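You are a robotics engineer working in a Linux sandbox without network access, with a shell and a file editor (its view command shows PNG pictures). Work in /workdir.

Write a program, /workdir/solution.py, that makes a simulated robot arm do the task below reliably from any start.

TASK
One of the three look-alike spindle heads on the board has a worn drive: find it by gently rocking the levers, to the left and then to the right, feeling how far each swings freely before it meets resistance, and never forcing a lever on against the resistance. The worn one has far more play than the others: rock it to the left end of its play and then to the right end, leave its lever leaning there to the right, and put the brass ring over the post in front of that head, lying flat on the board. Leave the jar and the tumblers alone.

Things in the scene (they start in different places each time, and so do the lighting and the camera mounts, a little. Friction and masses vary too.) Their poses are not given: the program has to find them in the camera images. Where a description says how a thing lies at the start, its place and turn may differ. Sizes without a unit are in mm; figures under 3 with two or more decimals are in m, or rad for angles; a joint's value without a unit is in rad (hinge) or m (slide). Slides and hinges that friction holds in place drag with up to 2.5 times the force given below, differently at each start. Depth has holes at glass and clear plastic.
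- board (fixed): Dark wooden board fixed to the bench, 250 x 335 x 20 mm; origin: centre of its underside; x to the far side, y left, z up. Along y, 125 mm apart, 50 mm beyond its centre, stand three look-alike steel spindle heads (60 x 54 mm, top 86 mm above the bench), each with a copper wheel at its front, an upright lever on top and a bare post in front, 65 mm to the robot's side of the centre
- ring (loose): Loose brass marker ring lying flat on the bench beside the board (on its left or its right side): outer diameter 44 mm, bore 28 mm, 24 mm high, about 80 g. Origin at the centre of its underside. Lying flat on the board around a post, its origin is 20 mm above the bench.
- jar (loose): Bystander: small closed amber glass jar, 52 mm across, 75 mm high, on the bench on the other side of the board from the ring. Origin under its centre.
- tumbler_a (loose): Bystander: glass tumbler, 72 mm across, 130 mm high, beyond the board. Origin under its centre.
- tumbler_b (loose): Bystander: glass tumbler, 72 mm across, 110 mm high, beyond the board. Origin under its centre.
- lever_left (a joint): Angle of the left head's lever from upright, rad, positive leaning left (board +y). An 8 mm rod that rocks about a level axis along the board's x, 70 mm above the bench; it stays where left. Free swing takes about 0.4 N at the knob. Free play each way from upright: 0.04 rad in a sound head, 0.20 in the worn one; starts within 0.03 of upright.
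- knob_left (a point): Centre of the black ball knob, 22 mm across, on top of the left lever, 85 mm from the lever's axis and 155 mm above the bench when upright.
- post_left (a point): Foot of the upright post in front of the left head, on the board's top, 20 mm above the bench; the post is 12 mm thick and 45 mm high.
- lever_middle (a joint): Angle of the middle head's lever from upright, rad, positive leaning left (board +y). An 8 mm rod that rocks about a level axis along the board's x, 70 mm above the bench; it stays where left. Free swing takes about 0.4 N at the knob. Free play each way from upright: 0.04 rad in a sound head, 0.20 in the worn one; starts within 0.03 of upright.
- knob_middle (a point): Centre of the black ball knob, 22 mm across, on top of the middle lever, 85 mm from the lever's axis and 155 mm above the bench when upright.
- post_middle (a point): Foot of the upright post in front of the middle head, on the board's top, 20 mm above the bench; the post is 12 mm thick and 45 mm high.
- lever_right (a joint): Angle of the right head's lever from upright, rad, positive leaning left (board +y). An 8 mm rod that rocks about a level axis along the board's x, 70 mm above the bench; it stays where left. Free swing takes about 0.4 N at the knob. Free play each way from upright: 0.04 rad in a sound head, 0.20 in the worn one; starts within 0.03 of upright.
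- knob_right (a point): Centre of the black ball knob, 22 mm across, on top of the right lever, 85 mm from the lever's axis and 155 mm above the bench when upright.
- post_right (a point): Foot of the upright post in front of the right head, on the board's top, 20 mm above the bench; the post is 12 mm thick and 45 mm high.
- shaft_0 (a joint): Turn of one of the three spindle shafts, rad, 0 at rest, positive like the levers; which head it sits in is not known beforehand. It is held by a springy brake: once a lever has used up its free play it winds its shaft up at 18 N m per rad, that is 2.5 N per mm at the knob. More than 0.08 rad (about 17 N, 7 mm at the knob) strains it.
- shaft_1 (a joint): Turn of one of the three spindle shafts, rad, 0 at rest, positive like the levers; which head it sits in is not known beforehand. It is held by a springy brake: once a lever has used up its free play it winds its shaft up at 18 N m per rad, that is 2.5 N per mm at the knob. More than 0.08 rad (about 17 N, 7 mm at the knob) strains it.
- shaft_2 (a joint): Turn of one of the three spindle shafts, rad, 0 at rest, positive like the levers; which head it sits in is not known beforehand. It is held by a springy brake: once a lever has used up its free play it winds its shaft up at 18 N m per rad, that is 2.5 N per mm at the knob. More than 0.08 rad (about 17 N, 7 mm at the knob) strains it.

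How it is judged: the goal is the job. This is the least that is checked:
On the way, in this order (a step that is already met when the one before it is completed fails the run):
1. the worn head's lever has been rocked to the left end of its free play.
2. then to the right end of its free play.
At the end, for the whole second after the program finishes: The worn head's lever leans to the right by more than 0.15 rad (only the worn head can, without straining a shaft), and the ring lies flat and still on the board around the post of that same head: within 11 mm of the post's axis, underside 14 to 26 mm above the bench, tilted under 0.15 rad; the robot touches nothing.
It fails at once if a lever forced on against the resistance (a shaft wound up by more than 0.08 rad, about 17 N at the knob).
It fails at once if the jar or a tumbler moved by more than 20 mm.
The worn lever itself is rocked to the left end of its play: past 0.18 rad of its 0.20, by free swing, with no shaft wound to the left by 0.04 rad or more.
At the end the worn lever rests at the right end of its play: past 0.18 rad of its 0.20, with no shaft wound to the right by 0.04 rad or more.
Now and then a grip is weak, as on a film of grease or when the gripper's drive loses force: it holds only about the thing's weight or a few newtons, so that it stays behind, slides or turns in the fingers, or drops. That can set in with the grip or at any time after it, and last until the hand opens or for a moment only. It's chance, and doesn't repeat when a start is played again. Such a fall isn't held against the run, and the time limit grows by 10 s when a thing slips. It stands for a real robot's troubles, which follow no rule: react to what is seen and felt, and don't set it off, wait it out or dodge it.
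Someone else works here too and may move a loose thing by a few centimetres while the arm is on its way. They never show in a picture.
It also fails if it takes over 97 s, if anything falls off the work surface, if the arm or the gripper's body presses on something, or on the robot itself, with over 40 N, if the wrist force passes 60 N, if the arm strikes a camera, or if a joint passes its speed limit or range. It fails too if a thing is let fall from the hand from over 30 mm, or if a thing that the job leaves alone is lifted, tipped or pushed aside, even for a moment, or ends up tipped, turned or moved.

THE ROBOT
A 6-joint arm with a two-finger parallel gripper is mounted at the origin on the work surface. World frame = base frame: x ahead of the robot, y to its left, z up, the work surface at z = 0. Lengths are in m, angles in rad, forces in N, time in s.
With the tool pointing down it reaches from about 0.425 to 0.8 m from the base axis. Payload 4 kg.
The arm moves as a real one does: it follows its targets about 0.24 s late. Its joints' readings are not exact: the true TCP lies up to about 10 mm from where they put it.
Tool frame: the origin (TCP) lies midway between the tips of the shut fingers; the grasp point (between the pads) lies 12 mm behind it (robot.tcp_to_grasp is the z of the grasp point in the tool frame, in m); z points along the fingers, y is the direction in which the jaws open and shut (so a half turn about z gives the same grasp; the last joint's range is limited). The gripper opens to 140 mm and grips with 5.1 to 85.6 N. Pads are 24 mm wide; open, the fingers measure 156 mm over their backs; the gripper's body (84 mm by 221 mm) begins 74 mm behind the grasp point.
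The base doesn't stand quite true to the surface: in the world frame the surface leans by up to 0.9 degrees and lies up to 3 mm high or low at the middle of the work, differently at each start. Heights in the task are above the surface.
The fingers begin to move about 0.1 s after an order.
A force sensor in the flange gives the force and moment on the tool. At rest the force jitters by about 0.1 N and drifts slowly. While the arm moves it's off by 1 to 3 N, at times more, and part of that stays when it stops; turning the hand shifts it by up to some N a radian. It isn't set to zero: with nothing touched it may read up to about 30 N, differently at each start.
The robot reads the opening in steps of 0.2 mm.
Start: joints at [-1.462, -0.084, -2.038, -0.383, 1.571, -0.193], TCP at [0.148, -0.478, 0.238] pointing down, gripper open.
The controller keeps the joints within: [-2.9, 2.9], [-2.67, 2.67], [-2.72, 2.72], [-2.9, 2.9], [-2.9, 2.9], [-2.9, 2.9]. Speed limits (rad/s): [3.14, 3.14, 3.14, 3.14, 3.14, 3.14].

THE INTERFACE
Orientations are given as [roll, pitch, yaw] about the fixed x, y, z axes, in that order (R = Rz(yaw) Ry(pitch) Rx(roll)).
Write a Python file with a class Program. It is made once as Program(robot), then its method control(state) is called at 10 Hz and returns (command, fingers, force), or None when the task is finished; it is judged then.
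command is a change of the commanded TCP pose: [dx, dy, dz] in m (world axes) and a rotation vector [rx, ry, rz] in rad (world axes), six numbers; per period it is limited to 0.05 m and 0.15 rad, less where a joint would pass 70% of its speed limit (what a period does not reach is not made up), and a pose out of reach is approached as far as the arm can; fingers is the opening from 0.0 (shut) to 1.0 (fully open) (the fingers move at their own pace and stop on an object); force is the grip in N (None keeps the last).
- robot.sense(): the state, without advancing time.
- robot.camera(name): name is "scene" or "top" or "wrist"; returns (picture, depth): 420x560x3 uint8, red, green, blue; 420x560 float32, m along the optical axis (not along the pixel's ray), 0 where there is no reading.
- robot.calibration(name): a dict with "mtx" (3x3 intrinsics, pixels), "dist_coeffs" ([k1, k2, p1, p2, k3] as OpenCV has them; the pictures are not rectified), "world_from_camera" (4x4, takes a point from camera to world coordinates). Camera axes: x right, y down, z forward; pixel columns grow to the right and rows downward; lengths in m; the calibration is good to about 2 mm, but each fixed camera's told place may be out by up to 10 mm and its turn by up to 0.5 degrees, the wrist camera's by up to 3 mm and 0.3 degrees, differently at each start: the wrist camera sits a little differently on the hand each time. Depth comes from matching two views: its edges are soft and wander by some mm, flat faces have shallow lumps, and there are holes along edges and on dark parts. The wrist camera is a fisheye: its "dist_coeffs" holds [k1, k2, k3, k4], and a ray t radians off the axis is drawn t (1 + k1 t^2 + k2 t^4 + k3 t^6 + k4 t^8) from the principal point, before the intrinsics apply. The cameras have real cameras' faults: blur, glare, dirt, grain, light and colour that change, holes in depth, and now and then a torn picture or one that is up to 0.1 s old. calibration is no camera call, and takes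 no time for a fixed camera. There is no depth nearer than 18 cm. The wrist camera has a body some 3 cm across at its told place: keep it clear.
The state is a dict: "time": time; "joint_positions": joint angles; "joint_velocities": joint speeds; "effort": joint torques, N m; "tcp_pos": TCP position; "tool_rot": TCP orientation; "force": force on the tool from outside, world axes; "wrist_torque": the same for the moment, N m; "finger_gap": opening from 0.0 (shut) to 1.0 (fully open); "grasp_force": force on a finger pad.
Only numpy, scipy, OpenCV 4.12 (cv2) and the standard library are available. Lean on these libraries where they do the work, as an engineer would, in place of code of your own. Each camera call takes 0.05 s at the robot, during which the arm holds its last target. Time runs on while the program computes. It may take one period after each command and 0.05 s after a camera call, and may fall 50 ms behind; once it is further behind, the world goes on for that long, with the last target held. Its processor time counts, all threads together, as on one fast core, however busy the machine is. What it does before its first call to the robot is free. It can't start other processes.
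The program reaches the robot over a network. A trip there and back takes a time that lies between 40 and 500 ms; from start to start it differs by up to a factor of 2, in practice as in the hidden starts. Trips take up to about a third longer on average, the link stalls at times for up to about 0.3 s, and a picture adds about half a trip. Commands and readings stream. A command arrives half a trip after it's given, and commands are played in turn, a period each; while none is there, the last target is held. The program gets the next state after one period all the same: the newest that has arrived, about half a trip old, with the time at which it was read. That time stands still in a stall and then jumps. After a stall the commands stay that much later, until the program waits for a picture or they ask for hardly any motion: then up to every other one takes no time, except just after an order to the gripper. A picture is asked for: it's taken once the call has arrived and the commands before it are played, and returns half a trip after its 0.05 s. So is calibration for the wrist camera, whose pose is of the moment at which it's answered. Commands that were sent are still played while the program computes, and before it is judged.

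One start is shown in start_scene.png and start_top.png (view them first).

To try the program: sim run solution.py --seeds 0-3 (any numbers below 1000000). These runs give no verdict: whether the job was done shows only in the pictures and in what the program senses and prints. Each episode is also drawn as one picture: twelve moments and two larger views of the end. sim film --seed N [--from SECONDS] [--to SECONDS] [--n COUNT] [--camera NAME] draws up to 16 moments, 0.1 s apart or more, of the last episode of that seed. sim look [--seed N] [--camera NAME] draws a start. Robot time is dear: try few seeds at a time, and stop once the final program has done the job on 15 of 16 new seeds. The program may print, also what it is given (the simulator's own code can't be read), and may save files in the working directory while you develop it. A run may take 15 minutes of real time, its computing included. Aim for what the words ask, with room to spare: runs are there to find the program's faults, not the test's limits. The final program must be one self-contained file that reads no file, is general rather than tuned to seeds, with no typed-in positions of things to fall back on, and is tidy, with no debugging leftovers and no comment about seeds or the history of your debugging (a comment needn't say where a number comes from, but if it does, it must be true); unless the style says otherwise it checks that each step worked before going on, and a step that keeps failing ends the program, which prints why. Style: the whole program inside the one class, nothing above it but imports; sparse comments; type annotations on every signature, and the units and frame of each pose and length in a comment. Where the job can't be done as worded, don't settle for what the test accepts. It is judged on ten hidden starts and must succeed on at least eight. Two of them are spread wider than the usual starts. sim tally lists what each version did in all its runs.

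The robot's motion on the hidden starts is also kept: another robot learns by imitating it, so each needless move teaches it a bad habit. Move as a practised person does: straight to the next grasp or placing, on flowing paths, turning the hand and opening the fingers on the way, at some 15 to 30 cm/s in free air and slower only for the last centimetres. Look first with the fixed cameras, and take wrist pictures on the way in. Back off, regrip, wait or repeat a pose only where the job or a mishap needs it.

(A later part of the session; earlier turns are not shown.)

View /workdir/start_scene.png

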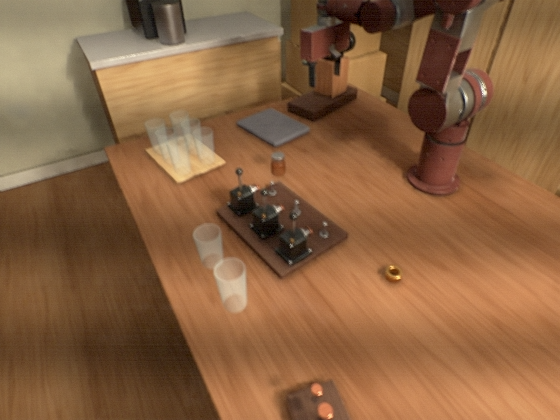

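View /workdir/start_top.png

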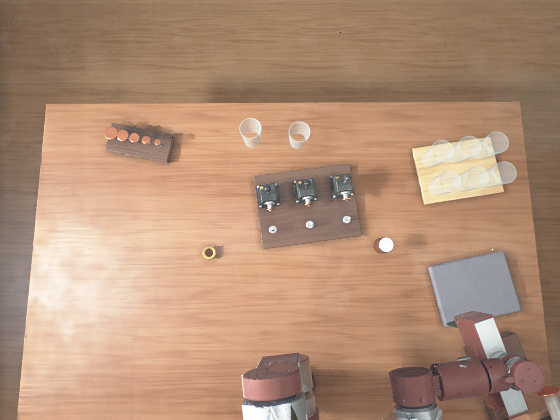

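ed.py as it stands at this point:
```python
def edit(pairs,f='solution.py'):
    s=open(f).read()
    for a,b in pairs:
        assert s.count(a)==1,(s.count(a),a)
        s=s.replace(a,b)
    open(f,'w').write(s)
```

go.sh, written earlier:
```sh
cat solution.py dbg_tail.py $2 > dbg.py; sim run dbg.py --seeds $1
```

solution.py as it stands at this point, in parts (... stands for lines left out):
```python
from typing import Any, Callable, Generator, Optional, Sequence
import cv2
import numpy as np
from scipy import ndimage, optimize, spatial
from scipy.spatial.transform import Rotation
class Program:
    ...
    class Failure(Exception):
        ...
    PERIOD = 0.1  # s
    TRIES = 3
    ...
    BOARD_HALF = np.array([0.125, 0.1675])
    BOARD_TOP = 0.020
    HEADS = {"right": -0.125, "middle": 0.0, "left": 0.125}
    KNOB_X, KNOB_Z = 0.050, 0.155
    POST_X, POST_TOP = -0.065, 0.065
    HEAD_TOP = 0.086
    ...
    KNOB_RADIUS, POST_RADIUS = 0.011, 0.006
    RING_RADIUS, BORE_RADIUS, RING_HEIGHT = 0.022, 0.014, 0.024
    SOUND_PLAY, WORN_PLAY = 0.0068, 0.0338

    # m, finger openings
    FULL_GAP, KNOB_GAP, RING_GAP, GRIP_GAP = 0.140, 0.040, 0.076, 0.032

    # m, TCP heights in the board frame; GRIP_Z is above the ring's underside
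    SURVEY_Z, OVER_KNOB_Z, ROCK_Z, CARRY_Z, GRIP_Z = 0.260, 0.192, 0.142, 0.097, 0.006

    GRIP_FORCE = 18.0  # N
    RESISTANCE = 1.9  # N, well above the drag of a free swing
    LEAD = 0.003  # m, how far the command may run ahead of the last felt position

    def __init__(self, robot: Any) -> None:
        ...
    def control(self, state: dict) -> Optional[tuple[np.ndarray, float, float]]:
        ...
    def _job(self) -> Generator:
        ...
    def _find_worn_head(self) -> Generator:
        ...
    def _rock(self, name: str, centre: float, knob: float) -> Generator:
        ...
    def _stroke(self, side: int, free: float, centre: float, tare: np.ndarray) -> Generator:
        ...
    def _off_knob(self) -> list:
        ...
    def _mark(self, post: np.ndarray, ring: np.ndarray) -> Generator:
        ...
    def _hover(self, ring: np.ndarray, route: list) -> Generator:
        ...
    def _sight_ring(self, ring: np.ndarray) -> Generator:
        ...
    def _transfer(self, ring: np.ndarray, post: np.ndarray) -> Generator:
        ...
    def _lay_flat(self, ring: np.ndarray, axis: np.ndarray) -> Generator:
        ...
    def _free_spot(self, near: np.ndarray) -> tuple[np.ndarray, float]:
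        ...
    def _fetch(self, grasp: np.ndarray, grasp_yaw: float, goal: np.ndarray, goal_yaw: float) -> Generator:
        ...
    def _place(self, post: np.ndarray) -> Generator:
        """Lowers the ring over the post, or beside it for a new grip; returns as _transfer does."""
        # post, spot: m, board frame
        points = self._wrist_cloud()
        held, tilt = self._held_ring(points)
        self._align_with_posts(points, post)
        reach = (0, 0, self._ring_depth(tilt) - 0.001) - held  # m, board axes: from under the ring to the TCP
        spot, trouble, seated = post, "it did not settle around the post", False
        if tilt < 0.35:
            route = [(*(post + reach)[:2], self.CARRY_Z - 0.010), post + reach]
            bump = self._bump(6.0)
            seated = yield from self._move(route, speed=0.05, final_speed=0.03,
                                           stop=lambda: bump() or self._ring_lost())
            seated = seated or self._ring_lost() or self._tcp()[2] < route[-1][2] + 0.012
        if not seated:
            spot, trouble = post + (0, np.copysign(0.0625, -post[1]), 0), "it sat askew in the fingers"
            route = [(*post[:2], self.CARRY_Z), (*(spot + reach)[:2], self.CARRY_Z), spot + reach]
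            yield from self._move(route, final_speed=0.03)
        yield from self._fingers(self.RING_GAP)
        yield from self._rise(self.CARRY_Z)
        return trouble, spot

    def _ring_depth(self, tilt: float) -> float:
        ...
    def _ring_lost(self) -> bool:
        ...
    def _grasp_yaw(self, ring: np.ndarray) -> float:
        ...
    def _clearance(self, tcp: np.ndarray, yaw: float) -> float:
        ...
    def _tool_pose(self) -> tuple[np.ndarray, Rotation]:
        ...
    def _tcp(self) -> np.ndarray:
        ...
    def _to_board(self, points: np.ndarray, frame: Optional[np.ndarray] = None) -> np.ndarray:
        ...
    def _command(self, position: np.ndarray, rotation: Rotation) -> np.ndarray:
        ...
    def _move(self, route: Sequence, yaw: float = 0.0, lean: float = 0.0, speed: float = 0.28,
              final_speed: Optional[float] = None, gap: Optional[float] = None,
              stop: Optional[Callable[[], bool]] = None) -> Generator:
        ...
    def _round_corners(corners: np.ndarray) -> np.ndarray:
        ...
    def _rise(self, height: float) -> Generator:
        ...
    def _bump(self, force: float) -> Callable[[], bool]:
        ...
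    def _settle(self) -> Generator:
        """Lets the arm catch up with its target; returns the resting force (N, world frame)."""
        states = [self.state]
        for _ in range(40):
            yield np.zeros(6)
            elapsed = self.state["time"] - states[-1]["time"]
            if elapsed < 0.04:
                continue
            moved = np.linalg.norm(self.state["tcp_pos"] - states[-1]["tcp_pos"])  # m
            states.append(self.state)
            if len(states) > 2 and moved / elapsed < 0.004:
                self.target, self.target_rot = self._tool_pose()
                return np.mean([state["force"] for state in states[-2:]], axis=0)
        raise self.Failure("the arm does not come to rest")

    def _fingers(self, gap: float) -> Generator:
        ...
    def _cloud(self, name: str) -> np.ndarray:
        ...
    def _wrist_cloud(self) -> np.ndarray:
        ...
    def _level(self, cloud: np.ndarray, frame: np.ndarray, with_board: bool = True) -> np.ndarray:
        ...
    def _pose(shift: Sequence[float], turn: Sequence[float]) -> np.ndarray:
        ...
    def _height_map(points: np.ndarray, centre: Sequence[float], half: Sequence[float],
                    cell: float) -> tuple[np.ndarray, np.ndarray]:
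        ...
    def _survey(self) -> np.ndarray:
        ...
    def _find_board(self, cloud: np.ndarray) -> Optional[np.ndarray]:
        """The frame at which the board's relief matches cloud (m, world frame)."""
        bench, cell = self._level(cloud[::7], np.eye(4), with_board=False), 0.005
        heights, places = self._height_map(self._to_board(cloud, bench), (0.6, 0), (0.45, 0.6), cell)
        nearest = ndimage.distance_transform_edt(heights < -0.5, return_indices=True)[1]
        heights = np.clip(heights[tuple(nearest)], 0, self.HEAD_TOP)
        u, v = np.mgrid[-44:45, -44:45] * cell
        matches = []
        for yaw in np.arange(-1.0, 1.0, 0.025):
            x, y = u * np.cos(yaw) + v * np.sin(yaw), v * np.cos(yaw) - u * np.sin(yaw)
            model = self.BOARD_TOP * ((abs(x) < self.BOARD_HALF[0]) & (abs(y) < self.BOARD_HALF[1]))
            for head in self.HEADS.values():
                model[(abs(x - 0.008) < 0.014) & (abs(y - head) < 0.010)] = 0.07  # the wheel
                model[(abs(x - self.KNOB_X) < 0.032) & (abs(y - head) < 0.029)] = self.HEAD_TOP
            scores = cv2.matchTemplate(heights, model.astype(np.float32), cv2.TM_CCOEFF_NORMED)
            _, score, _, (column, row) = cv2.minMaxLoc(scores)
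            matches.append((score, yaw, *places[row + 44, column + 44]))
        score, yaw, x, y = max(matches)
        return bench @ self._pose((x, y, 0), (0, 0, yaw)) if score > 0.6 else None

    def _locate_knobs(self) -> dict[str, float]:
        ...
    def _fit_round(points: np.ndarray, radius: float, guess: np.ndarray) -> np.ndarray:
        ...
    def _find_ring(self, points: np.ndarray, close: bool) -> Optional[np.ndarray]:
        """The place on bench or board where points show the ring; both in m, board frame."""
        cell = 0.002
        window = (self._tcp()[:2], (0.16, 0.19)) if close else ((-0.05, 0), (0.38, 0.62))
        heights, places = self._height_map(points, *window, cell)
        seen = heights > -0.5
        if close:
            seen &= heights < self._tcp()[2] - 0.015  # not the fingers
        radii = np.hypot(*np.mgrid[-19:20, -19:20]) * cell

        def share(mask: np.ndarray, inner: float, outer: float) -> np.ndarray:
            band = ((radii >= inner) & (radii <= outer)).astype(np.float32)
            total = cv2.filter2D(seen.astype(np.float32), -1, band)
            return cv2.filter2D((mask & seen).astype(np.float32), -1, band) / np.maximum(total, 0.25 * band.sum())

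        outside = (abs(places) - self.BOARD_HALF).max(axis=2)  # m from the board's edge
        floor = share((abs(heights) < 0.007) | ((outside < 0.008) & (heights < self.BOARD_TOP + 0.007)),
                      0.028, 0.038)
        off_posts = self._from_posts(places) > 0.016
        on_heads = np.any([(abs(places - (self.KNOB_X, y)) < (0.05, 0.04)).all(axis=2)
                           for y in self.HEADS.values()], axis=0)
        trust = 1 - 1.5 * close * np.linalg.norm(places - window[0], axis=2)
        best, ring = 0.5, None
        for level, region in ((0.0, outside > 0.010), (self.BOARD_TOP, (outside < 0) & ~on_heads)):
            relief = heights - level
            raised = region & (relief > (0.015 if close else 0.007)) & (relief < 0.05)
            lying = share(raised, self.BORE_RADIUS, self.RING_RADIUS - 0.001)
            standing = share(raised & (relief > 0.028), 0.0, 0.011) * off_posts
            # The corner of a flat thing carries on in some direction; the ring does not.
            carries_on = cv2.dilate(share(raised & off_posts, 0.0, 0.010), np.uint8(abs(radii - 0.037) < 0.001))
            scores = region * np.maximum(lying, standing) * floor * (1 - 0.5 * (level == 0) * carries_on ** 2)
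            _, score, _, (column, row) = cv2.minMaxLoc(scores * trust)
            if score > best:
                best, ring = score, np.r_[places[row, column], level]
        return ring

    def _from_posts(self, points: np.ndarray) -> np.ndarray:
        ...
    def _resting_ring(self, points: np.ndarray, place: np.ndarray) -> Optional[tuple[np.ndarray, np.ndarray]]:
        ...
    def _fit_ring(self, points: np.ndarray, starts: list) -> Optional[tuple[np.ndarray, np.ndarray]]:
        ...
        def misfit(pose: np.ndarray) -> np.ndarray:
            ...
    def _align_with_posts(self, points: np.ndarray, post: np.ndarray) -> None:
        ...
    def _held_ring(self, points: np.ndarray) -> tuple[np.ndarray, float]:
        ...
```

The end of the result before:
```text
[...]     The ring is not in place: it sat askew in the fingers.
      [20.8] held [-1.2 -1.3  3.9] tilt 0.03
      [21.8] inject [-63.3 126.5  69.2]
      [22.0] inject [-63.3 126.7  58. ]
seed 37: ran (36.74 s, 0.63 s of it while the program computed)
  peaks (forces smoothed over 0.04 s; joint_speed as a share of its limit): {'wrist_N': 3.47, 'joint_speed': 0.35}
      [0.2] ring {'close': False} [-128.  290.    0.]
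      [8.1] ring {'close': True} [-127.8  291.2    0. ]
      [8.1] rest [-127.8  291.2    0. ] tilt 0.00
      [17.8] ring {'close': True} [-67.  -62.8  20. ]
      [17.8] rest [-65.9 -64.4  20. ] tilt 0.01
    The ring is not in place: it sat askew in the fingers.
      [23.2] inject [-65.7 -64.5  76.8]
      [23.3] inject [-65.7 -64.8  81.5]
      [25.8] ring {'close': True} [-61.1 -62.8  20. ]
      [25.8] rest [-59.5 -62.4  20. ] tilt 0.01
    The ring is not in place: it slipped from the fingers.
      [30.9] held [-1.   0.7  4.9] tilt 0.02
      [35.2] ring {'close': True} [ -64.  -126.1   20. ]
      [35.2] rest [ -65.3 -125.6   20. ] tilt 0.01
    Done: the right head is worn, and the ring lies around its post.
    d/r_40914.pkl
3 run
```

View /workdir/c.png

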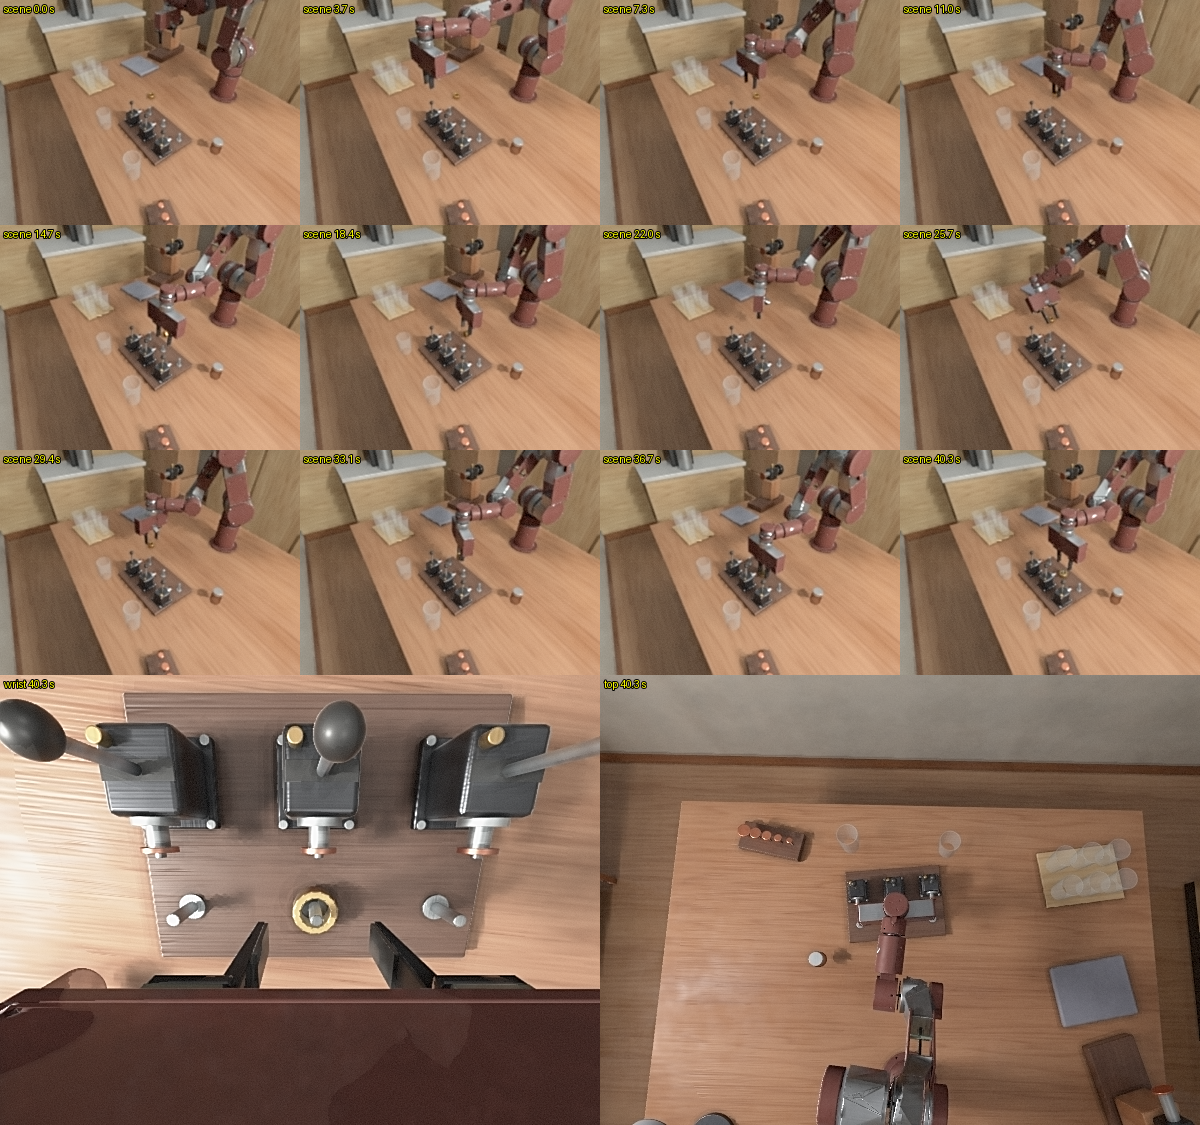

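```bash
cd /workdir; python3 - <<'E'
from ed import edit
edit([("0.142, 0.097, 0.006","0.142, 0.102, 0.011"),
("""            seated = yield from self._move(route, speed=0.05, final_speed=0.03,""","""            seated = yield from self._move(route, speed=0.06, final_speed=0.02,""")])
E
cat inj.py > inj3.py; cat >> inj3.py <<'E'
    def _place(s,post):
        s.when=s.n+s.rng.integers(6,16)
        return (yield from super()._place(post))
    def _mark(s,*a):
        s.when=10**6; yield from super()._mark(*a)
E
bash go.sh 36-39 inj3.py | grep -v -e drawn -e printed -e peakN -e "ring {"
```

```bash
cd /workdir; cat solution.py | head -330; awk 'length>115' solution.py; wc solution.py
```

```text
seed 36: ran (17.88 s, 0.53 s of it while the program computed)
  peaks (forces smoothed over 0.04 s; joint_speed as a share of its limit): {'wrist_N': 32.36, 'joint_speed': 0.25}
      [7.4] rest [-131.2  251.9    0. ] tilt 0.00
      [11.9] held [ 0.1 -1.2  0. ] tilt 0.02
      [13.3] inject [-64.7 125.8  53.3]
      [13.4] inject [-64.6 125.8  51.1]
      [16.5] rest [-58.2 125.3  20. ] tilt 0.00
    Done: the left head is worn, and the ring lies around its post.
    d/r_31379.pkl
seed 37: ran (23.36 s, 0.53 s of it while the program computed)
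  peaks (forces smoothed over 0.04 s; joint_speed as a share of its limit): {'wrist_N': 31.09, 'joint_speed': 0.22}
      [8.1] rest [-127.5  292.     0. ] tilt 0.00
      [13.9] held [-0.2  0.8 -0.1] tilt 0.01
      [15.1] inject [ -64.8 -126.4   57.8]
      [15.2] inject [ -64.8 -126.4   54.6]
      [21.9] rest [ -65.  -131.7   20. ] tilt 0.00
    Done: the right head is worn, and the ring lies around its post.
    d/r_40914.pkl
seed 38: ran (18.52 s, 0.49 s of it while the program computed)
  peaks (forces smoothed over 0.04 s; joint_speed as a share of its limit): {'wrist_N': 4.94, 'joint_speed': 0.2}; upsets: ['ring was moved 34 mm at 6.1 s']
      [8.2] rest [-311.3  306.9    0. ] tilt 0.01
      [13.6] held [ 0.5 -0.9 -0.1] tilt 0.01
      [14.4] inject [-65.  125.4  77.4]
      [14.5] inject [-65.1 125.5  72.2]
      [17.1] rest [-68.3 132.2  20. ] tilt 0.00
    Done: the left head is worn, and the ring lies around its post.
    d/r_59153.pkl
seed 39: ran (20.79 s, 0.48 s of it while the program computed)
  peaks (forces smoothed over 0.04 s; joint_speed as a share of its limit): {'wrist_N': 28.75, 'joint_speed': 0.19}
      [8.1] rest [ -30.1 -438.1    0. ] tilt 0.01
      [14.5] held [-0.3 -1.4  0.4] tilt 0.02
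      [16.0] inject [-64.9 127.2  51.4]
      [16.1] inject [-64.8 127.1  49.2]
      [19.3] rest [-59.5 128.7  20. ] tilt 0.00
    Done: the left head is worn, and the ring lies around its post.
    d/r_12524.pkl
4 run
```

```text
from typing import Any, Callable, Generator, Optional, Sequence

import cv2
import numpy as np
from scipy import ndimage, optimize, spatial
from scipy.spatial.transform import Rotation


class Program:
    """Finds the worn spindle head by feel and marks its post with the ring.

    Lengths are in m, angles in rad, forces in N, times in s. The board frame has its origin
    under the board's centre on the bench: x to the far side, y left, z up. A `frame` is a
    4x4 world-from-board pose. Steps are generators that yield one command per period.
    """

    class Failure(Exception):
        """A step that could not be completed."""

    PERIOD = 0.1  # s
    TRIES = 3

    # m, board frame
    BOARD_HALF = np.array([0.125, 0.1675])
    BOARD_TOP = 0.020
    HEADS = {"right": -0.125, "middle": 0.0, "left": 0.125}
    KNOB_X, KNOB_Z = 0.050, 0.155
    POST_X, POST_TOP = -0.065, 0.065
    HEAD_TOP = 0.086

    # m, sizes; a play is the knob's free travel from end to end
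    KNOB_RADIUS, POST_RADIUS = 0.011, 0.006
    RING_RADIUS, BORE_RADIUS, RING_HEIGHT = 0.022, 0.014, 0.024
    SOUND_PLAY, WORN_PLAY = 0.0068, 0.0338

    # m, finger openings
    FULL_GAP, KNOB_GAP, RING_GAP, GRIP_GAP = 0.140, 0.040, 0.076, 0.032

    # m, TCP heights in the board frame; GRIP_Z is above the ring's underside
    SURVEY_Z, OVER_KNOB_Z, ROCK_Z, CARRY_Z, GRIP_Z = 0.260, 0.192, 0.142, 0.102, 0.011

    GRIP_FORCE = 18.0  # N
    RESISTANCE = 1.9  # N, well above the drag of a free swing
    LEAD = 0.003  # m, how far the command may run ahead of the last felt position

    def __init__(self, robot: Any) -> None:
        self.robot = robot
        self.state = robot.sense()
        self.target, self.target_rot = self._tool_pose()  # commanded TCP: m, world frame
        self.yaw = 0.0  # rad, the hand's turn about board z
        self.gap = self.FULL_GAP  # m
        self.frame = np.eye(4)  # the board as the arm finds it
        self.top_frame = np.eye(4)  # the board as the top camera finds it
        self.obstacles = np.empty((0, 3))  # m, board frame
        self.bare_bench = np.empty((0, 2))  # m, board frame
        self.cameras: dict[str, tuple[np.ndarray, np.ndarray]] = {}
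        self.steps = self._job()

    def control(self, state: dict) -> Optional[tuple[np.ndarray, float, float]]:
        self.state = state
        try:
            return next(self.steps), self.gap / self.FULL_GAP, self.GRIP_FORCE
        except StopIteration:
            return None
        except self.Failure as failure:
            print(f"Stopped: {failure}")
            return None

    # ---- The job ----

    def _job(self) -> Generator:
        ring = self._survey()  # m, board frame
        worn = yield from self._find_worn_head()
        post = np.array([self.POST_X, self.HEADS[worn], self.BOARD_TOP])  # m, board frame
        yield from self._mark(post, ring)
        print(f"Done: the {worn} head is worn, and the ring lies around its post.")

    def _find_worn_head(self) -> Generator:
        """Rocks the levers in turn up to the worn one, and returns that head's name."""
        self.gap = self.KNOB_GAP
        yield from self._move([(self.KNOB_X, self.HEADS["right"], self.SURVEY_Z)])
        yield from self._settle()
        knobs = self._locate_knobs()  # m, board y
        route = []  # m, board frame
        for name, centre in self.HEADS.items():
            route += [(self.KNOB_X, knobs[name], z) for z in (self.OVER_KNOB_Z, self.ROCK_Z)]
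            if not (yield from self._move(route, final_speed=0.05, stop=self._bump(8.0))):
                yield from self._rise(self.OVER_KNOB_Z)
                raise self.Failure(f"the fingers would not pass around the {name} knob")
            worn = yield from self._rock(name, centre, knobs[name])
            if worn:
                return name
            route = self._off_knob()
        raise self.Failure("no lever has the play of a worn drive")

    def _rock(self, name: str, centre: float, knob: float) -> Generator:
        """Rocks the knob between the open fingers left, then right; returns whether it is worn."""
        # centre (of the head), knob, left, right: m, board y
        slack = self.KNOB_GAP / 2 - self.KNOB_RADIUS  # m
        free = knob + slack - 0.001
        for _ in range(self.TRIES):
            tare = yield from self._settle()
            left = yield from self._stroke(1, free, centre, tare)
            swung_far = left - slack - centre > 0.4 * self.WORN_PLAY
            expected = self.WORN_PLAY if swung_far else self.SOUND_PLAY
            right = yield from self._stroke(-1, left - 2 * slack - expected - 0.001, centre, tare)
            play = left - right - 2 * slack  # m
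            print(f"The {name} knob swings freely over {1000 * play:.1f} mm.")
            worn = -0.002 < play - self.WORN_PLAY < 0.008
            if worn or abs(play - self.SOUND_PLAY) < 0.007:
                self.frame[:3, 3] += self.frame[:3, 1] * ((left + right) / 2 - centre)
                return worn
            free = centre + slack - 0.001
            yield from self._move([(self.KNOB_X, centre, self.ROCK_Z)], speed=0.03)
        yield from self._rise(self.OVER_KNOB_Z)
        raise self.Failure(f"the {name} lever feels neither sound nor worn")

    def _stroke(self, side: int, free: float, centre: float, tare: np.ndarray) -> Generator:
        """Moves left (side 1) or right (-1) to the resistance; returns where that began."""
        # free (where feeling takes over), centre, result: m, board y; tare: N, world frame
        direction = side * self.frame[:3, 1]
        limit = side * centre + self.KNOB_GAP / 2 - self.KNOB_RADIUS + self.WORN_PLAY / 2 + 0.010
        step = 0.0  # m
        for _ in range(250):
            at = side * self._tcp()[1]  # m, along the stroke
            # A push on one pad alone reads as half; short of the centre it is the other pad's.
            push = 2 * self.state["grasp_force"] if at > side * centre else 0.0
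            wrist = (tare - self.state["force"]) @ direction
            if max(push, wrist - 1.0) > 4.0 or (push > self.RESISTANCE and at > side * free - 0.004):
                return side * (at - (push - 0.7) / 1000)  # less the drag (N), over the stiffness (N/m)
            if at > limit:
                break
            sent = side * self._to_board(self.target)[1]
            step = min(step + 0.001, np.clip(0.45 * (side * free - sent), 0.0007, 0.003))
            step = np.clip(max(side * free, at + self.LEAD) - sent, 0.0, step)
            yield self._command(self.target + step * direction, self.target_rot)
        yield from self._move(self._off_knob())
        raise self.Failure("a lever met no resistance")

    def _off_knob(self) -> list:
        """Waypoints (m, board frame) that let go of a lever pushed right and rise clear."""
        x, y, z = self._to_board(self.target)
        return [(x, y + 0.011, z), (x, y + 0.011, self.OVER_KNOB_Z)]

    def _mark(self, post: np.ndarray, ring: np.ndarray) -> Generator:
        """Brings the ring to the post until the wrist camera shows it lying flat around it."""
        # post (its foot), ring (the surface under its centre): m, board frame
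        yield from self._hover(ring, self._off_knob())
        trouble = ""
        for tries_left in range(2 * self.TRIES, -1, -1):
            ring, axis = yield from self._sight_ring(ring)
            if np.linalg.norm(ring - post) < 0.010 and abs(axis[2]) > np.cos(0.15):
                return
            if trouble:
                print(f"The ring is not in place: {trouble}.")
            if not tries_left:
                raise self.Failure(f"the ring could not be placed: {trouble}")
            if abs(axis[2]) < 0.5:
                trouble, ring = yield from self._lay_flat(ring, axis)
            else:
                trouble, ring = yield from self._transfer(ring, post)

    def _hover(self, ring: np.ndarray, route: list) -> Generator:
        """Goes by way of route to above the ring (m, board frame), over any lever between."""
        start = np.array(route[-1] if route else self._to_board(self.target))
        line = np.linspace(start[:2], ring[:2], 40)
        levers = np.array([(self.KNOB_X, y) for y in self.HEADS.values()])
        near = np.flatnonzero(np.linalg.norm(line[:, None] - levers, axis=2).min(axis=1) < 0.085)
        if len(near):
            route = route + [(*start[:2], self.OVER_KNOB_Z), (*line[near[-1]], self.OVER_KNOB_Z)]
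        yield from self._move(route + [(*ring[:2], self.CARRY_Z)], self._grasp_yaw(ring),
                              gap=self.RING_GAP)

    def _sight_ring(self, ring: np.ndarray) -> Generator:
        """Ends above the ring, expected at `ring`; returns its place (m) and axis, board frame."""
        for _ in range(2 * self.TRIES):
            yield from self._settle()
            points = self._wrist_cloud()
            seen = self._find_ring(points, close=True)
            if seen is not None and np.linalg.norm((seen - self._tcp())[:2]) < 0.06:
                if pose := self._resting_ring(points, seen):
                    return pose
                seen = None
            if seen is None:
                seen = self._find_ring(self._to_board(self._cloud("top"), self.top_frame), close=False)
            if seen is None:
                # The hand may be hiding it: look from higher up, nearer the robot.
                here = self._to_board(self.target)
                yield from self._move([(*here[:2], max(here[2], self.OVER_KNOB_Z)),
                                       (-self.BOARD_HALF[0], ring[1], self.SURVEY_Z)])
            else:
                ring = seen
                yield from self._hover(ring, [])
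        raise self.Failure("the ring is nowhere to be seen")

    def _transfer(self, ring: np.ndarray, post: np.ndarray) -> Generator:
        """Takes the ring to the post; returns what may have gone wrong, and where to look."""
        # ring, post and the returned place: m, board frame
        grasp, yaw = ring + (0, 0, self.GRIP_Z), self.yaw
        if self._clearance(grasp, yaw) < 0.012:
            yaw = self._grasp_yaw(ring)
        mishap = yield from self._fetch(grasp, yaw, post, 0.0)
        return mishap or (yield from self._place(post))

    def _lay_flat(self, ring: np.ndarray, axis: np.ndarray) -> Generator:
        """Sets a ring that stands on its rim down past its balance; returns as _transfer does."""
        # ring, spot: m, board frame; axis, ahead, up: unit vectors, board frame
        spot, yaw = self._free_spot(ring)
        grasp_yaw = (np.arctan2(axis[1], axis[0]) + np.pi / 2) % np.pi - np.pi / 2
        mishap = yield from self._fetch(ring + (0, 0, self.RING_RADIUS - 0.010), grasp_yaw, spot, yaw)
        if mishap:
            return mishap
        lean = 0.7  # rad
        ahead = np.array([np.cos(yaw), np.sin(yaw), 0])
        up = np.sin(lean) * ahead + (0, 0, np.cos(lean))
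        tcp = spot + (0, 0, self._ring_depth(np.pi / 2 - lean) + 0.002) - 0.010 * up  # m, board frame
        yield from self._move([tcp], yaw, lean, speed=0.08, final_speed=0.03)
        yield from self._fingers(self.RING_GAP)
        spot = spot + 0.018 * ahead
        yield from self._move([(*(spot + 0.020 * ahead)[:2], self.CARRY_Z)], yaw)
        return "it stood on its rim", spot

    def _free_spot(self, near: np.ndarray) -> tuple[np.ndarray, float]:
        """A spot (m, board frame) and heading (rad, board z) with bare bench to lean the hand over."""
        bare = spatial.cKDTree(self.bare_bench)
        footprint = np.mgrid[-0.04:0.22:0.015, -0.135:0.14:0.015].reshape(2, -1).T  # m, along and across
        options = []
        for x, y, yaw in np.mgrid[-0.23:-0.06:0.04, -0.4:0.41:0.05, -1.5:1.6:0.5].reshape(3, -1).T:
            spot, turn = np.array([x, y, 0]), Rotation.from_euler("z", yaw).as_matrix()
            outward = spot - self._to_board(np.zeros(3))
            if 0.46 < np.linalg.norm(outward) < 0.62 and outward @ turn[:, 0] > 0:
                gaps = bare.query(footprint @ turn[:2, :2].T + (x, y), distance_upper_bound=0.006)[0]
                options.append((np.isinf(gaps).mean() + 0.02 * np.linalg.norm(spot - near), spot, yaw))
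        cost, spot, yaw = min(options, key=lambda option: option[0])
        if cost > 0.03:
            raise self.Failure("there is no room to lay the ring flat")
        return spot, yaw

    def _fetch(self, grasp: np.ndarray, grasp_yaw: float, goal: np.ndarray, goal_yaw: float) -> Generator:
        """Grasps the ring and holds it above goal; returns None, or the mishap and where to look."""
        # grasp (TCP), goal, route: m, board frame; yaws: rad about board z
        if not 0.375 < np.hypot(*(grasp - self._to_board(np.zeros(3)))[:2]) < 0.85:
            raise self.Failure("the ring is out of reach")
        if self._clearance(grasp, grasp_yaw) == 0:
            raise self.Failure("there is no room for the hand at the ring")
        if grasp_yaw != self.yaw:
            yield from self._move([(*grasp[:2], self.CARRY_Z)], grasp_yaw)
        route = [(*grasp[:2], self.CARRY_Z - 0.010), grasp]
        arrived = yield from self._move(route, grasp_yaw, final_speed=0.04, stop=self._bump(8.0))
        if arrived:
            yield from self._fingers(self.GRIP_GAP)
        if not arrived or self._ring_lost():
            trouble = "the grasp missed it"
        else:
            route = [(*grasp[:2], self.CARRY_Z)]
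            if grasp[0] > self.POST_X + 0.02:  # the heads may be in the way
                if abs(grasp[1]) > 0.21:
                    route.append((self.POST_X, np.copysign(0.19, grasp[1]), self.CARRY_Z))
                else:
                    route = [(*grasp[:2], self.OVER_KNOB_Z), (*goal[:2], self.OVER_KNOB_Z)]
            route.append((*goal[:2], self.CARRY_Z))
            if (yield from self._move(route, goal_yaw, stop=self._ring_lost)):
                yield from self._settle()
            if not self._ring_lost():
                return None
            trouble = "it slipped from the fingers"
        lost_at = self._tcp() * (1, 1, 0)
        yield from self._fingers(self.RING_GAP)
        yield from self._rise(self.CARRY_Z)
        return trouble, lost_at

    def _place(self, post: np.ndarray) -> Generator:
        """Lowers the ring over the post, or beside it for a new grip; returns as _transfer does."""
        # post, spot: m, board frame
        points = self._wrist_cloud()
        held, tilt = self._held_ring(points)
        self._align_with_posts(points, post)
        reach = (0, 0, self._ring_depth(tilt) - 0.001) - held  # m, board axes: from under the ring to the TCP
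        spot, trouble, seated = post, "it did not settle around the post", False
        if tilt < 0.35:
            route = [(*(post + reach)[:2], self.CARRY_Z - 0.010), post + reach]
            bump = self._bump(6.0)
            seated = yield from self._move(route, speed=0.06, final_speed=0.02,
                                           stop=lambda: bump() or self._ring_lost())
            seated = seated or self._ring_lost() or self._tcp()[2] < route[-1][2] + 0.012
        if not seated:
            spot, trouble = post + (0, np.copysign(0.0625, -post[1]), 0), "it sat askew in the fingers"
            route = [(*post[:2], self.CARRY_Z), (*(spot + reach)[:2], self.CARRY_Z), spot + reach]
            yield from self._move(route, final_speed=0.03)
        yield from self._fingers(self.RING_GAP)
        yield from self._rise(self.CARRY_Z)
        return trouble, spot

    def _ring_depth(self, tilt: float) -> float:
        """How far (m) the ring reaches below its centre at a tilt (rad) from flat."""
        return self.RING_HEIGHT / 2 * np.cos(tilt) + self.RING_RADIUS * np.sin(tilt)

    def _ring_lost(self) -> bool:
        return self.state["finger_gap"] * self.FULL_GAP < self.GRIP_GAP + 0.004

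    def _grasp_yaw(self, ring: np.ndarray) -> float:
        """Least turn (rad, about board z) that keeps the hand clear at ring (m, board frame)."""
        grasp = ring + (0, 0, self.GRIP_Z)
        return max(np.linspace(-np.pi / 2, np.pi / 2, 19),
                   key=lambda yaw: self._clearance(grasp, yaw) - 0.003 * abs(yaw))

    def _clearance(self, tcp: np.ndarray, yaw: float) -> float:
        """Room around the open hand (m, capped) at tcp (m, board frame) and yaw (rad)."""
        # Fingers, knuckles, body, camera: centre x, half x, half y, height over the TCP; m, tool frame
        parts = [(0.0, 0.012, self.RING_GAP / 2 + 0.010, 0.0),
                 (0.0, 0.015, self.RING_GAP / 2 + 0.040, 0.055),
                 (0.0, 0.042, 0.111, 0.085),
                 (0.077, 0.020, 0.030, 0.160)]
        points = self.obstacles - tcp
        points = points[(np.hypot(*points[:, :2].T) < 0.16) & (points[:, 2] > 0)]
        x, y, z = (points @ Rotation.from_euler("z", yaw).as_matrix()).T
        return np.min([np.linalg.norm(np.maximum([abs(x - cx) - hx, abs(y) - hy, low - z], 0), axis=0)
                       for cx, hx, hy, low in parts], initial=0.022)

    # ---- Motion ----

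    def _tool_pose(self) -> tuple[np.ndarray, Rotation]:
        """The measured TCP pose: m, world frame."""
        return np.array(self.state["tcp_pos"]), Rotation.from_euler("xyz", self.state["tool_rot"])

    def _tcp(self) -> np.ndarray:
        """The measured TCP position: m, board frame."""
        return self._to_board(self.state["tcp_pos"])

    def _to_board(self, points: np.ndarray, frame: Optional[np.ndarray] = None) -> np.ndarray:
  655  4377 36859 solution.py
```

```bash
cd /workdir; python3 - <<'E'
from ed import edit
edit([("route[-1][2] + 0.012","route[-1][2] + 0.020"),
("""        for _ in range(40):
            yield np.zeros(6)""","""        for tick in range(40):
            yield np.zeros(6)"""),
("""            if len(states) > 2 and moved""","""            there = np.linalg.norm(self.state["tcp_pos"] - self.target) < 0.015 or tick > 15
            if there and len(states) > 2 and moved"""),
("""        route = []  # m, board frame
        for name, centre in self.HEADS.items():
            route += [(self.KNOB_X, knobs[name], z) for z in (self.OVER_KNOB_Z, self.ROCK_Z)]
            if not (yield from self._move(route, final_speed=0.05, stop=self._bump(8.0))):
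                yield from self._rise(self.OVER_KNOB_Z)
""","""        route, bump = [], self._bump(8.0)  # route: m, board frame
        for name, centre in self.HEADS.items():
            for _ in range(self.TRIES):
                route += [(self.KNOB_X, knobs[name], z) for z in (self.OVER_KNOB_Z, self.ROCK_Z)]
                if (yield from self._move(route, final_speed=0.05, stop=bump)):
                    break
                yield from self._rise(self.SURVEY_Z)
                yield from self._settle()
                knobs, route, bump = self._locate_knobs(), [], self._bump(8.0)
            else:
"""),
("        # centre (of the head), knob, left, right: m","        # centre (of the head), knob, free, left, right: m"),
("self.WORN_PLAY / 2 + 0.010\n","self.WORN_PLAY / 2 + 0.010  # m\n"),
("        cell = 0.002\n","        cell = 0.002  # m\n"),
("with_board=False), 0.005\n","with_board=False), 0.005  # cell: m\n"),
])
E
sim run solution.py --seeds 1000-1015 | tee final.log | grep -v -e drawn -e printed
cat > m.py <<'E'
import re,cv2,numpy as np,sys
o=[]
for s,f in re.findall(r'seed (\d+) drawn, picture: (\S+)',open(sys.argv[1]).read()):
    im=cv2.resize(cv2.imread(f)[675:],None,fx=.55,fy=.55,interpolation=cv2.INTER_AREA);cv2.putText(im,s,(5,240),0,.7,(255,255,255),2);o.append(im)
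o+=[o[0]*0]*(-len(o)%3);cv2.imwrite('c.png',np.vstack([np.hstack(o[i:i+3]) for i in range(0,len(o),3)]))
E
python3 m.py final.log
```

View /workdir/c.png

```text
seed 1000: ran (35.78 s, 0.46 s of it while the program computed)
  peaks (forces smoothed over 0.04 s; joint_speed as a share of its limit): {'wrist_N': 4.97, 'joint_speed': 0.23}; upsets: ['ring was moved 30 mm at 22.9 s']
    The right knob swings freely over 8.9 mm.
    The middle knob swings freely over 35.7 mm.
    Done: the middle head is worn, and the ring lies around its post.
seed 1001: ran (39.33 s, 0.48 s of it while the program computed)
  peaks (forces smoothed over 0.04 s; joint_speed as a share of its limit): {'wrist_N': 5.41, 'joint_speed': 0.45}; upsets: ['ring was moved 31 mm at 25.4 s']
    The right knob swings freely over 8.8 mm.
    The middle knob swings freely over 35.9 mm.
    Done: the middle head is worn, and the ring lies around its post.
seed 1002: ran (46.61 s, 0.48 s of it while the program computed)
  peaks (forces smoothed over 0.04 s; joint_speed as a share of its limit): {'wrist_N': 4.85, 'joint_speed': 0.2}
    The right knob swings freely over 9.6 mm.
    The middle knob swings freely over 9.4 mm.
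    The left knob swings freely over 36.1 mm.
    Done: the left head is worn, and the ring lies around its post.
seed 1003: ran (31.77 s, 0.49 s of it while the program computed)
  peaks (forces smoothed over 0.04 s; joint_speed as a share of its limit): {'wrist_N': 5.85, 'joint_speed': 0.27}; upsets: ['ring was moved 34 mm at 17.0 s']
    The right knob swings freely over 35.5 mm.
    Done: the right head is worn, and the ring lies around its post.
seed 1004: ran (28.29 s, 0.47 s of it while the program computed)
  peaks (forces smoothed over 0.04 s; joint_speed as a share of its limit): {'wrist_N': 5.34, 'joint_speed': 0.19}; upsets: ['ring was moved 32 mm at 15.5 s']
    The right knob swings freely over 35.8 mm.
    Done: the right head is worn, and the ring lies around its post.
seed 1005: ran (36.52 s, 0.47 s of it while the program computed)
  peaks (forces smoothed over 0.04 s; joint_speed as a share of its limit): {'wrist_N': 5.05, 'joint_speed': 0.24}
    The right knob swings freely over 9.8 mm.
    The middle knob swings freely over 36.4 mm.
    Done: the middle head is worn, and the ring lies around its post.
seed 1006: ran (43.0 s, 0.49 s of it while the program computed)
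  peaks (forces smoothed over 0.04 s; joint_speed as a share of its limit): {'wrist_N': 4.79, 'joint_speed': 0.22}; upsets: ['ring was moved 27 mm at 25.4 s']
    The right knob swings freely over 8.8 mm.
    The middle knob swings freely over 9.5 mm.
    The left knob swings freely over 36.4 mm.
    Done: the left head is worn, and the ring lies around its post.
seed 1007: ran (28.62 s, 0.46 s of it while the program computed)
  peaks (forces smoothed over 0.04 s; joint_speed as a share of its limit): {'wrist_N': 5.45, 'joint_speed': 0.2}; upsets: ['ring was moved 19 mm at 15.2 s']
    The right knob swings freely over 36.1 mm.
    Done: the right head is worn, and the ring lies around its post.
seed 1008: ran (45.93 s, 0.48 s of it while the program computed)
  peaks (forces smoothed over 0.04 s; joint_speed as a share of its limit): {'wrist_N': 6.01, 'joint_speed': 0.24}; upsets: ['ring was moved 19 mm at 32.0 s']
    The right knob swings freely over 9.2 mm.
    The middle knob swings freely over 9.7 mm.
    The left knob swings freely over 35.7 mm.
    Done: the left head is worn, and the ring lies around its post.
seed 1009: ran (26.56 s, 0.46 s of it while the program computed)
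  peaks (forces smoothed over 0.04 s; joint_speed as a share of its limit): {'wrist_N': 5.18, 'joint_speed': 0.26}; upsets: ['ring was moved 32 mm at 5.4 s']
    The right knob swings freely over 36.5 mm.
    Done: the right head is worn, and the ring lies around its post.
seed 1010: ran (29.87 s, 0.47 s of it while the program computed)
  peaks (forces smoothed over 0.04 s; joint_speed as a share of its limit): {'wrist_N': 4.71, 'joint_speed': 0.22}
    The right knob swings freely over 36.1 mm.
    Done: the right head is worn, and the ring lies around its post.
seed 1011: ran (28.5 s, 0.45 s of it while the program computed)
  peaks (forces smoothed over 0.04 s; joint_speed as a share of its limit): {'wrist_N': 5.14, 'joint_speed': 0.18}; upsets: ['ring was moved 32 mm at 12.7 s']
    The right knob swings freely over 35.8 mm.
    Done: the right head is worn, and the ring lies around its post.
seed 1012: ran (36.73 s, 0.49 s of it while the program computed)
  peaks (forces smoothed over 0.04 s; joint_speed as a share of its limit): {'wrist_N': 5.26, 'joint_speed': 0.18}
    The right knob swings freely over 9.8 mm.
    The middle knob swings freely over 36.1 mm.
    Done: the middle head is worn, and the ring lies around its post.
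seed 1013: ran (44.15 s, 0.46 s of it while the program computed)
  peaks (forces smoothed over 0.04 s; joint_speed as a share of its limit): {'wrist_N': 4.6, 'joint_speed': 0.2}; upsets: ['ring was moved 30 mm at 31.1 s']
    The right knob swings freely over 9.8 mm.
    The middle knob swings freely over 9.3 mm.
    The left knob swings freely over 35.9 mm.
    Done: the left head is worn, and the ring lies around its post.
seed 1014: ran (36.53 s, 0.45 s of it while the program computed)
  peaks (forces smoothed over 0.04 s; joint_speed as a share of its limit): {'wrist_N': 5.62, 'joint_speed': 0.25}
    The right knob swings freely over 9.0 mm.
    The middle knob swings freely over 36.5 mm.
    Done: the middle head is worn, and the ring lies around its post.
seed 1015: ran (37.01 s, 0.44 s of it while the program computed)
  peaks (forces smoothed over 0.04 s; joint_speed as a share of its limit): {'wrist_N': 5.16, 'joint_speed': 0.31}; upsets: ['ring was moved 29 mm at 23.9 s']
    The right knob swings freely over 9.6 mm.
    The middle knob swings freely over 35.8 mm.
    Done: the middle head is worn, and the ring lies around its post.
16 run
```

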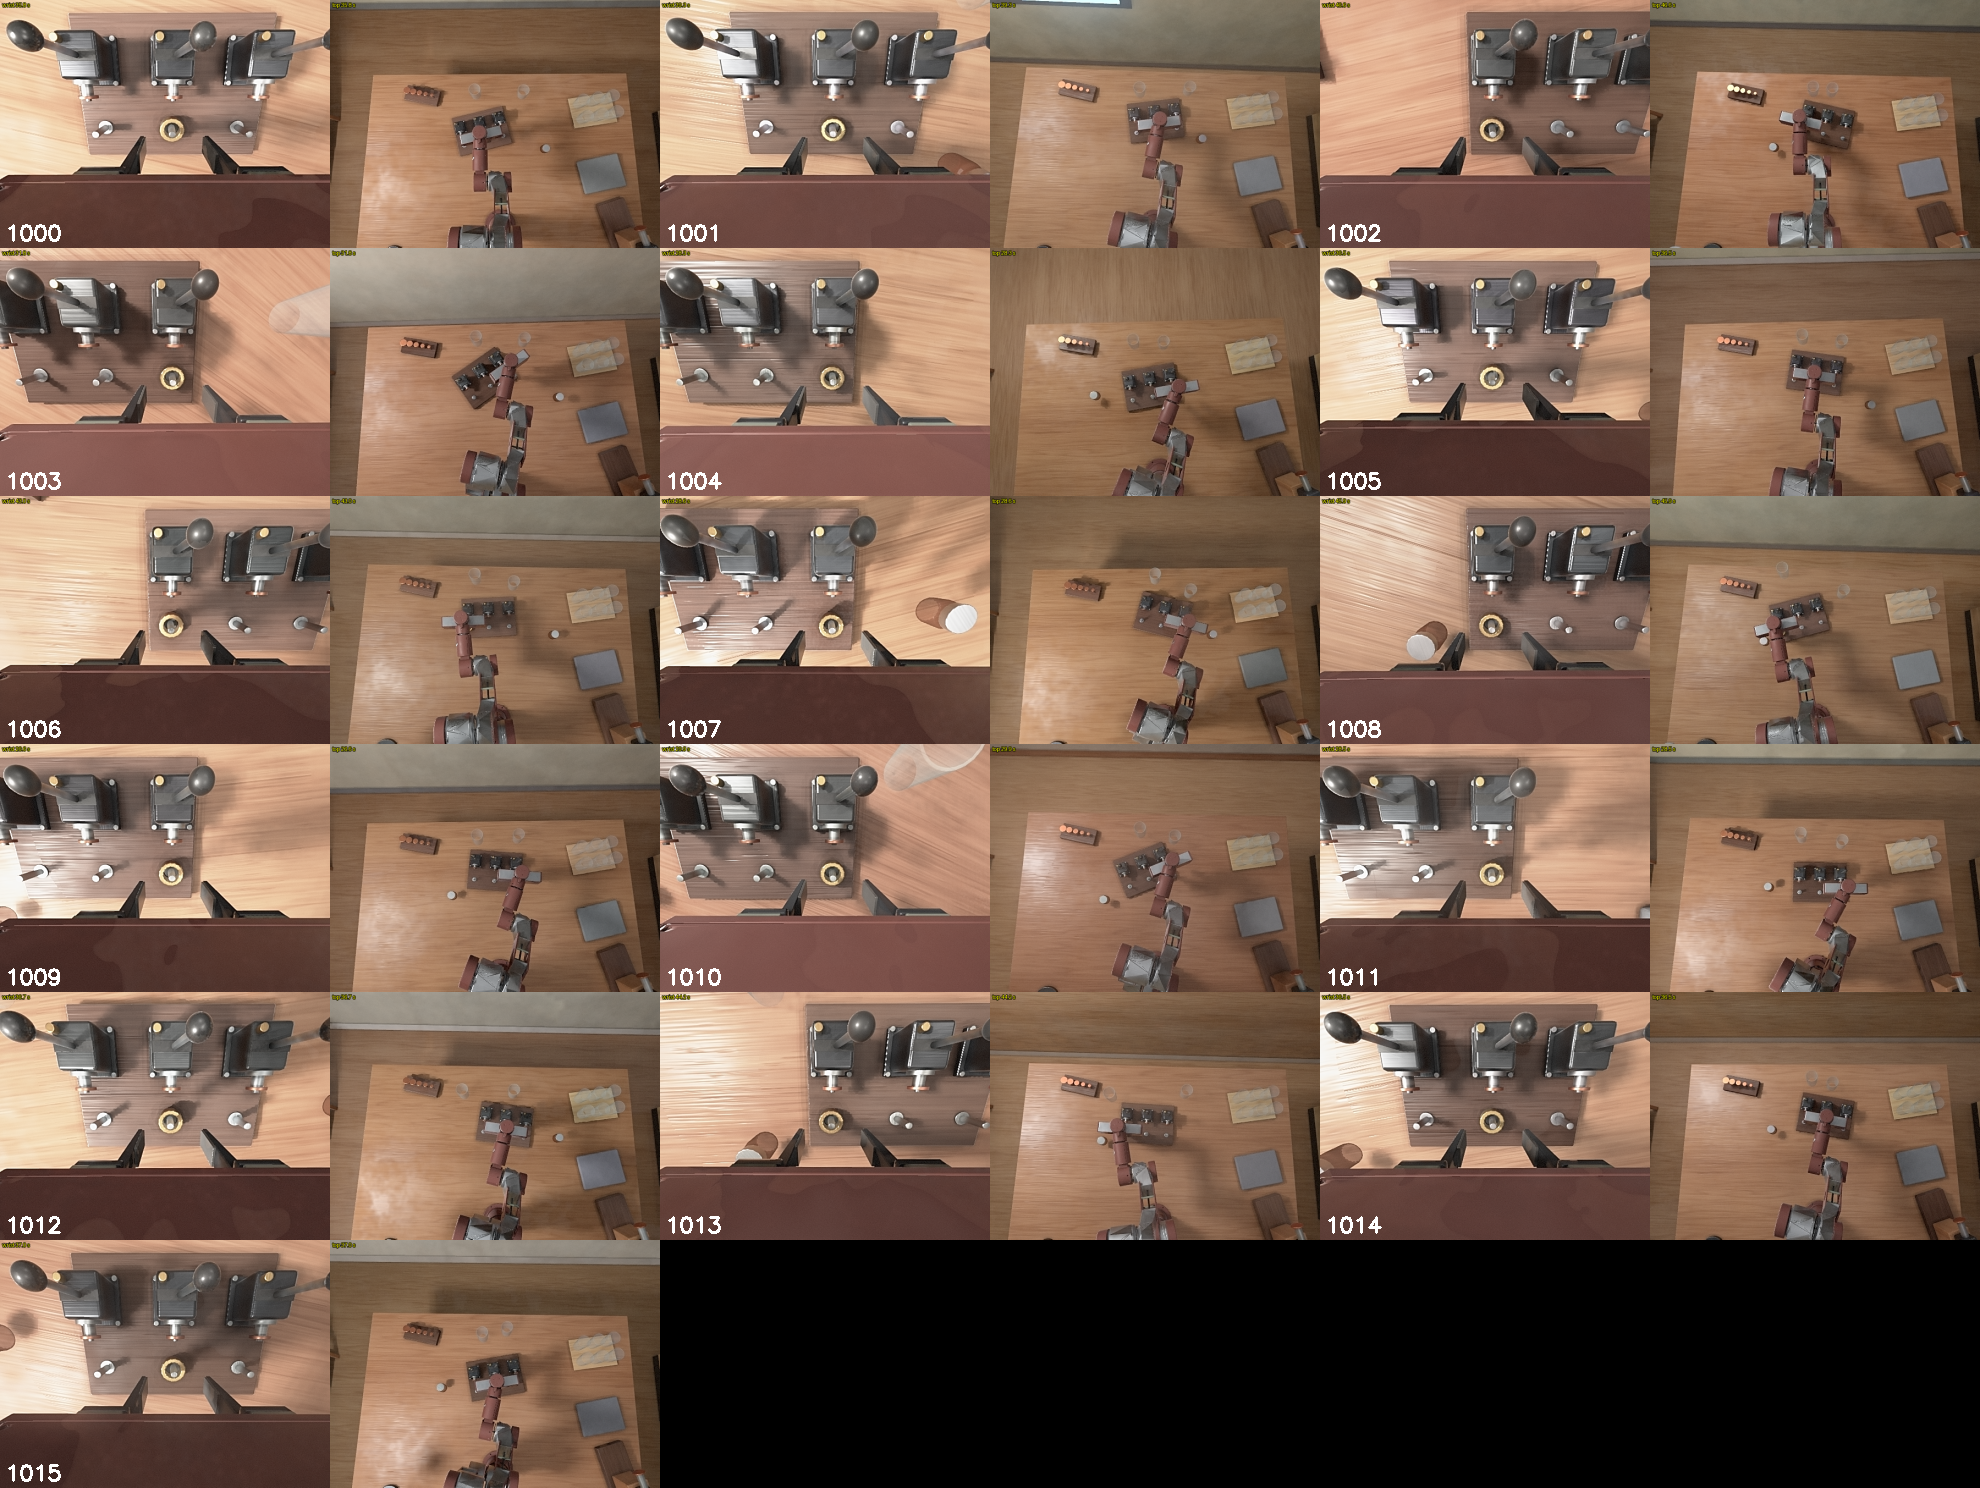

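```bash
cd /workdir; sim tally; grep -c "ring was moved" final.log; mkdir -p dev; for f in *.py *.sh *.log a.png b.png c.png d __pycache__; do [ "$f" != solution.py ] && mv "$f" dev/; done; ls; grep -n -i -E "seed|debug|open\(|pickle" solution.py; python3 - <<'E'
import ast
t=ast.parse(open('/workdir/solution.py').read());print([type(n).__name__ for n in t.body])
print([f.name for f in ast.walk(t) if isinstance(f,ast.FunctionDef) and (f.returns is None or any(a.annotation is None and a.arg!='self' for a in f.args.args))])
E
```

```text
version 1, probe.py: 8 runs, on seeds 0-7; peak wrist force 0 N, highest fall 0 mm, largest shift of a thing to be left alone 0 mm
version 2, probe2.py: 3 runs, on seeds 0-2; peak wrist force 8 N, highest fall 0 mm, largest shift of a thing to be left alone 0 mm
version 3, dbg.py: 3 runs, on seeds 0-2; peak wrist force 6 N, highest fall 0 mm, largest shift of a thing to be left alone 0 mm
version 4, dbg.py: 8 runs, on seeds 3-10; peak wrist force 6 N, highest fall 0 mm, largest shift of a thing to be left alone 0 mm
version 5, dbg.py: 8 runs, on seeds 20-27; peak wrist force 5 N, highest fall 64 mm, largest shift of a thing to be left alone 0 mm
version 6, dbg.py: 8 runs, on seeds 27-34; peak wrist force 26 N, highest fall 60 mm, largest shift of a thing to be left alone 0 mm
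version 7, dbg.py: 1 runs, on seeds 27; peak wrist force 6 N, highest fall 36 mm, largest shift of a thing to be left alone 0 mm
version 8, dbg.py: 3 runs, on seeds 35-37; peak wrist force 64 N, highest fall 43 mm, largest shift of a thing to be left alone 0 mm
version 9, dbg.py: 4 runs, on seeds 36-39; peak wrist force 32 N, highest fall 18 mm, largest shift of a thing to be left alone 0 mm
version 10, solution.py as it stands: 16 runs, on seeds 1000-1015; peak wrist force 6 N, highest fall 0 mm, largest shift of a thing to be left alone 0 mm
11
dev
pics
solution.py
start_scene.png
start_top.png
['ImportFrom', 'Import', 'Import', 'ImportFrom', 'ImportFrom', 'ClassDef']
[]
mv: cannot stat '__pycache__': No such file or directory
```

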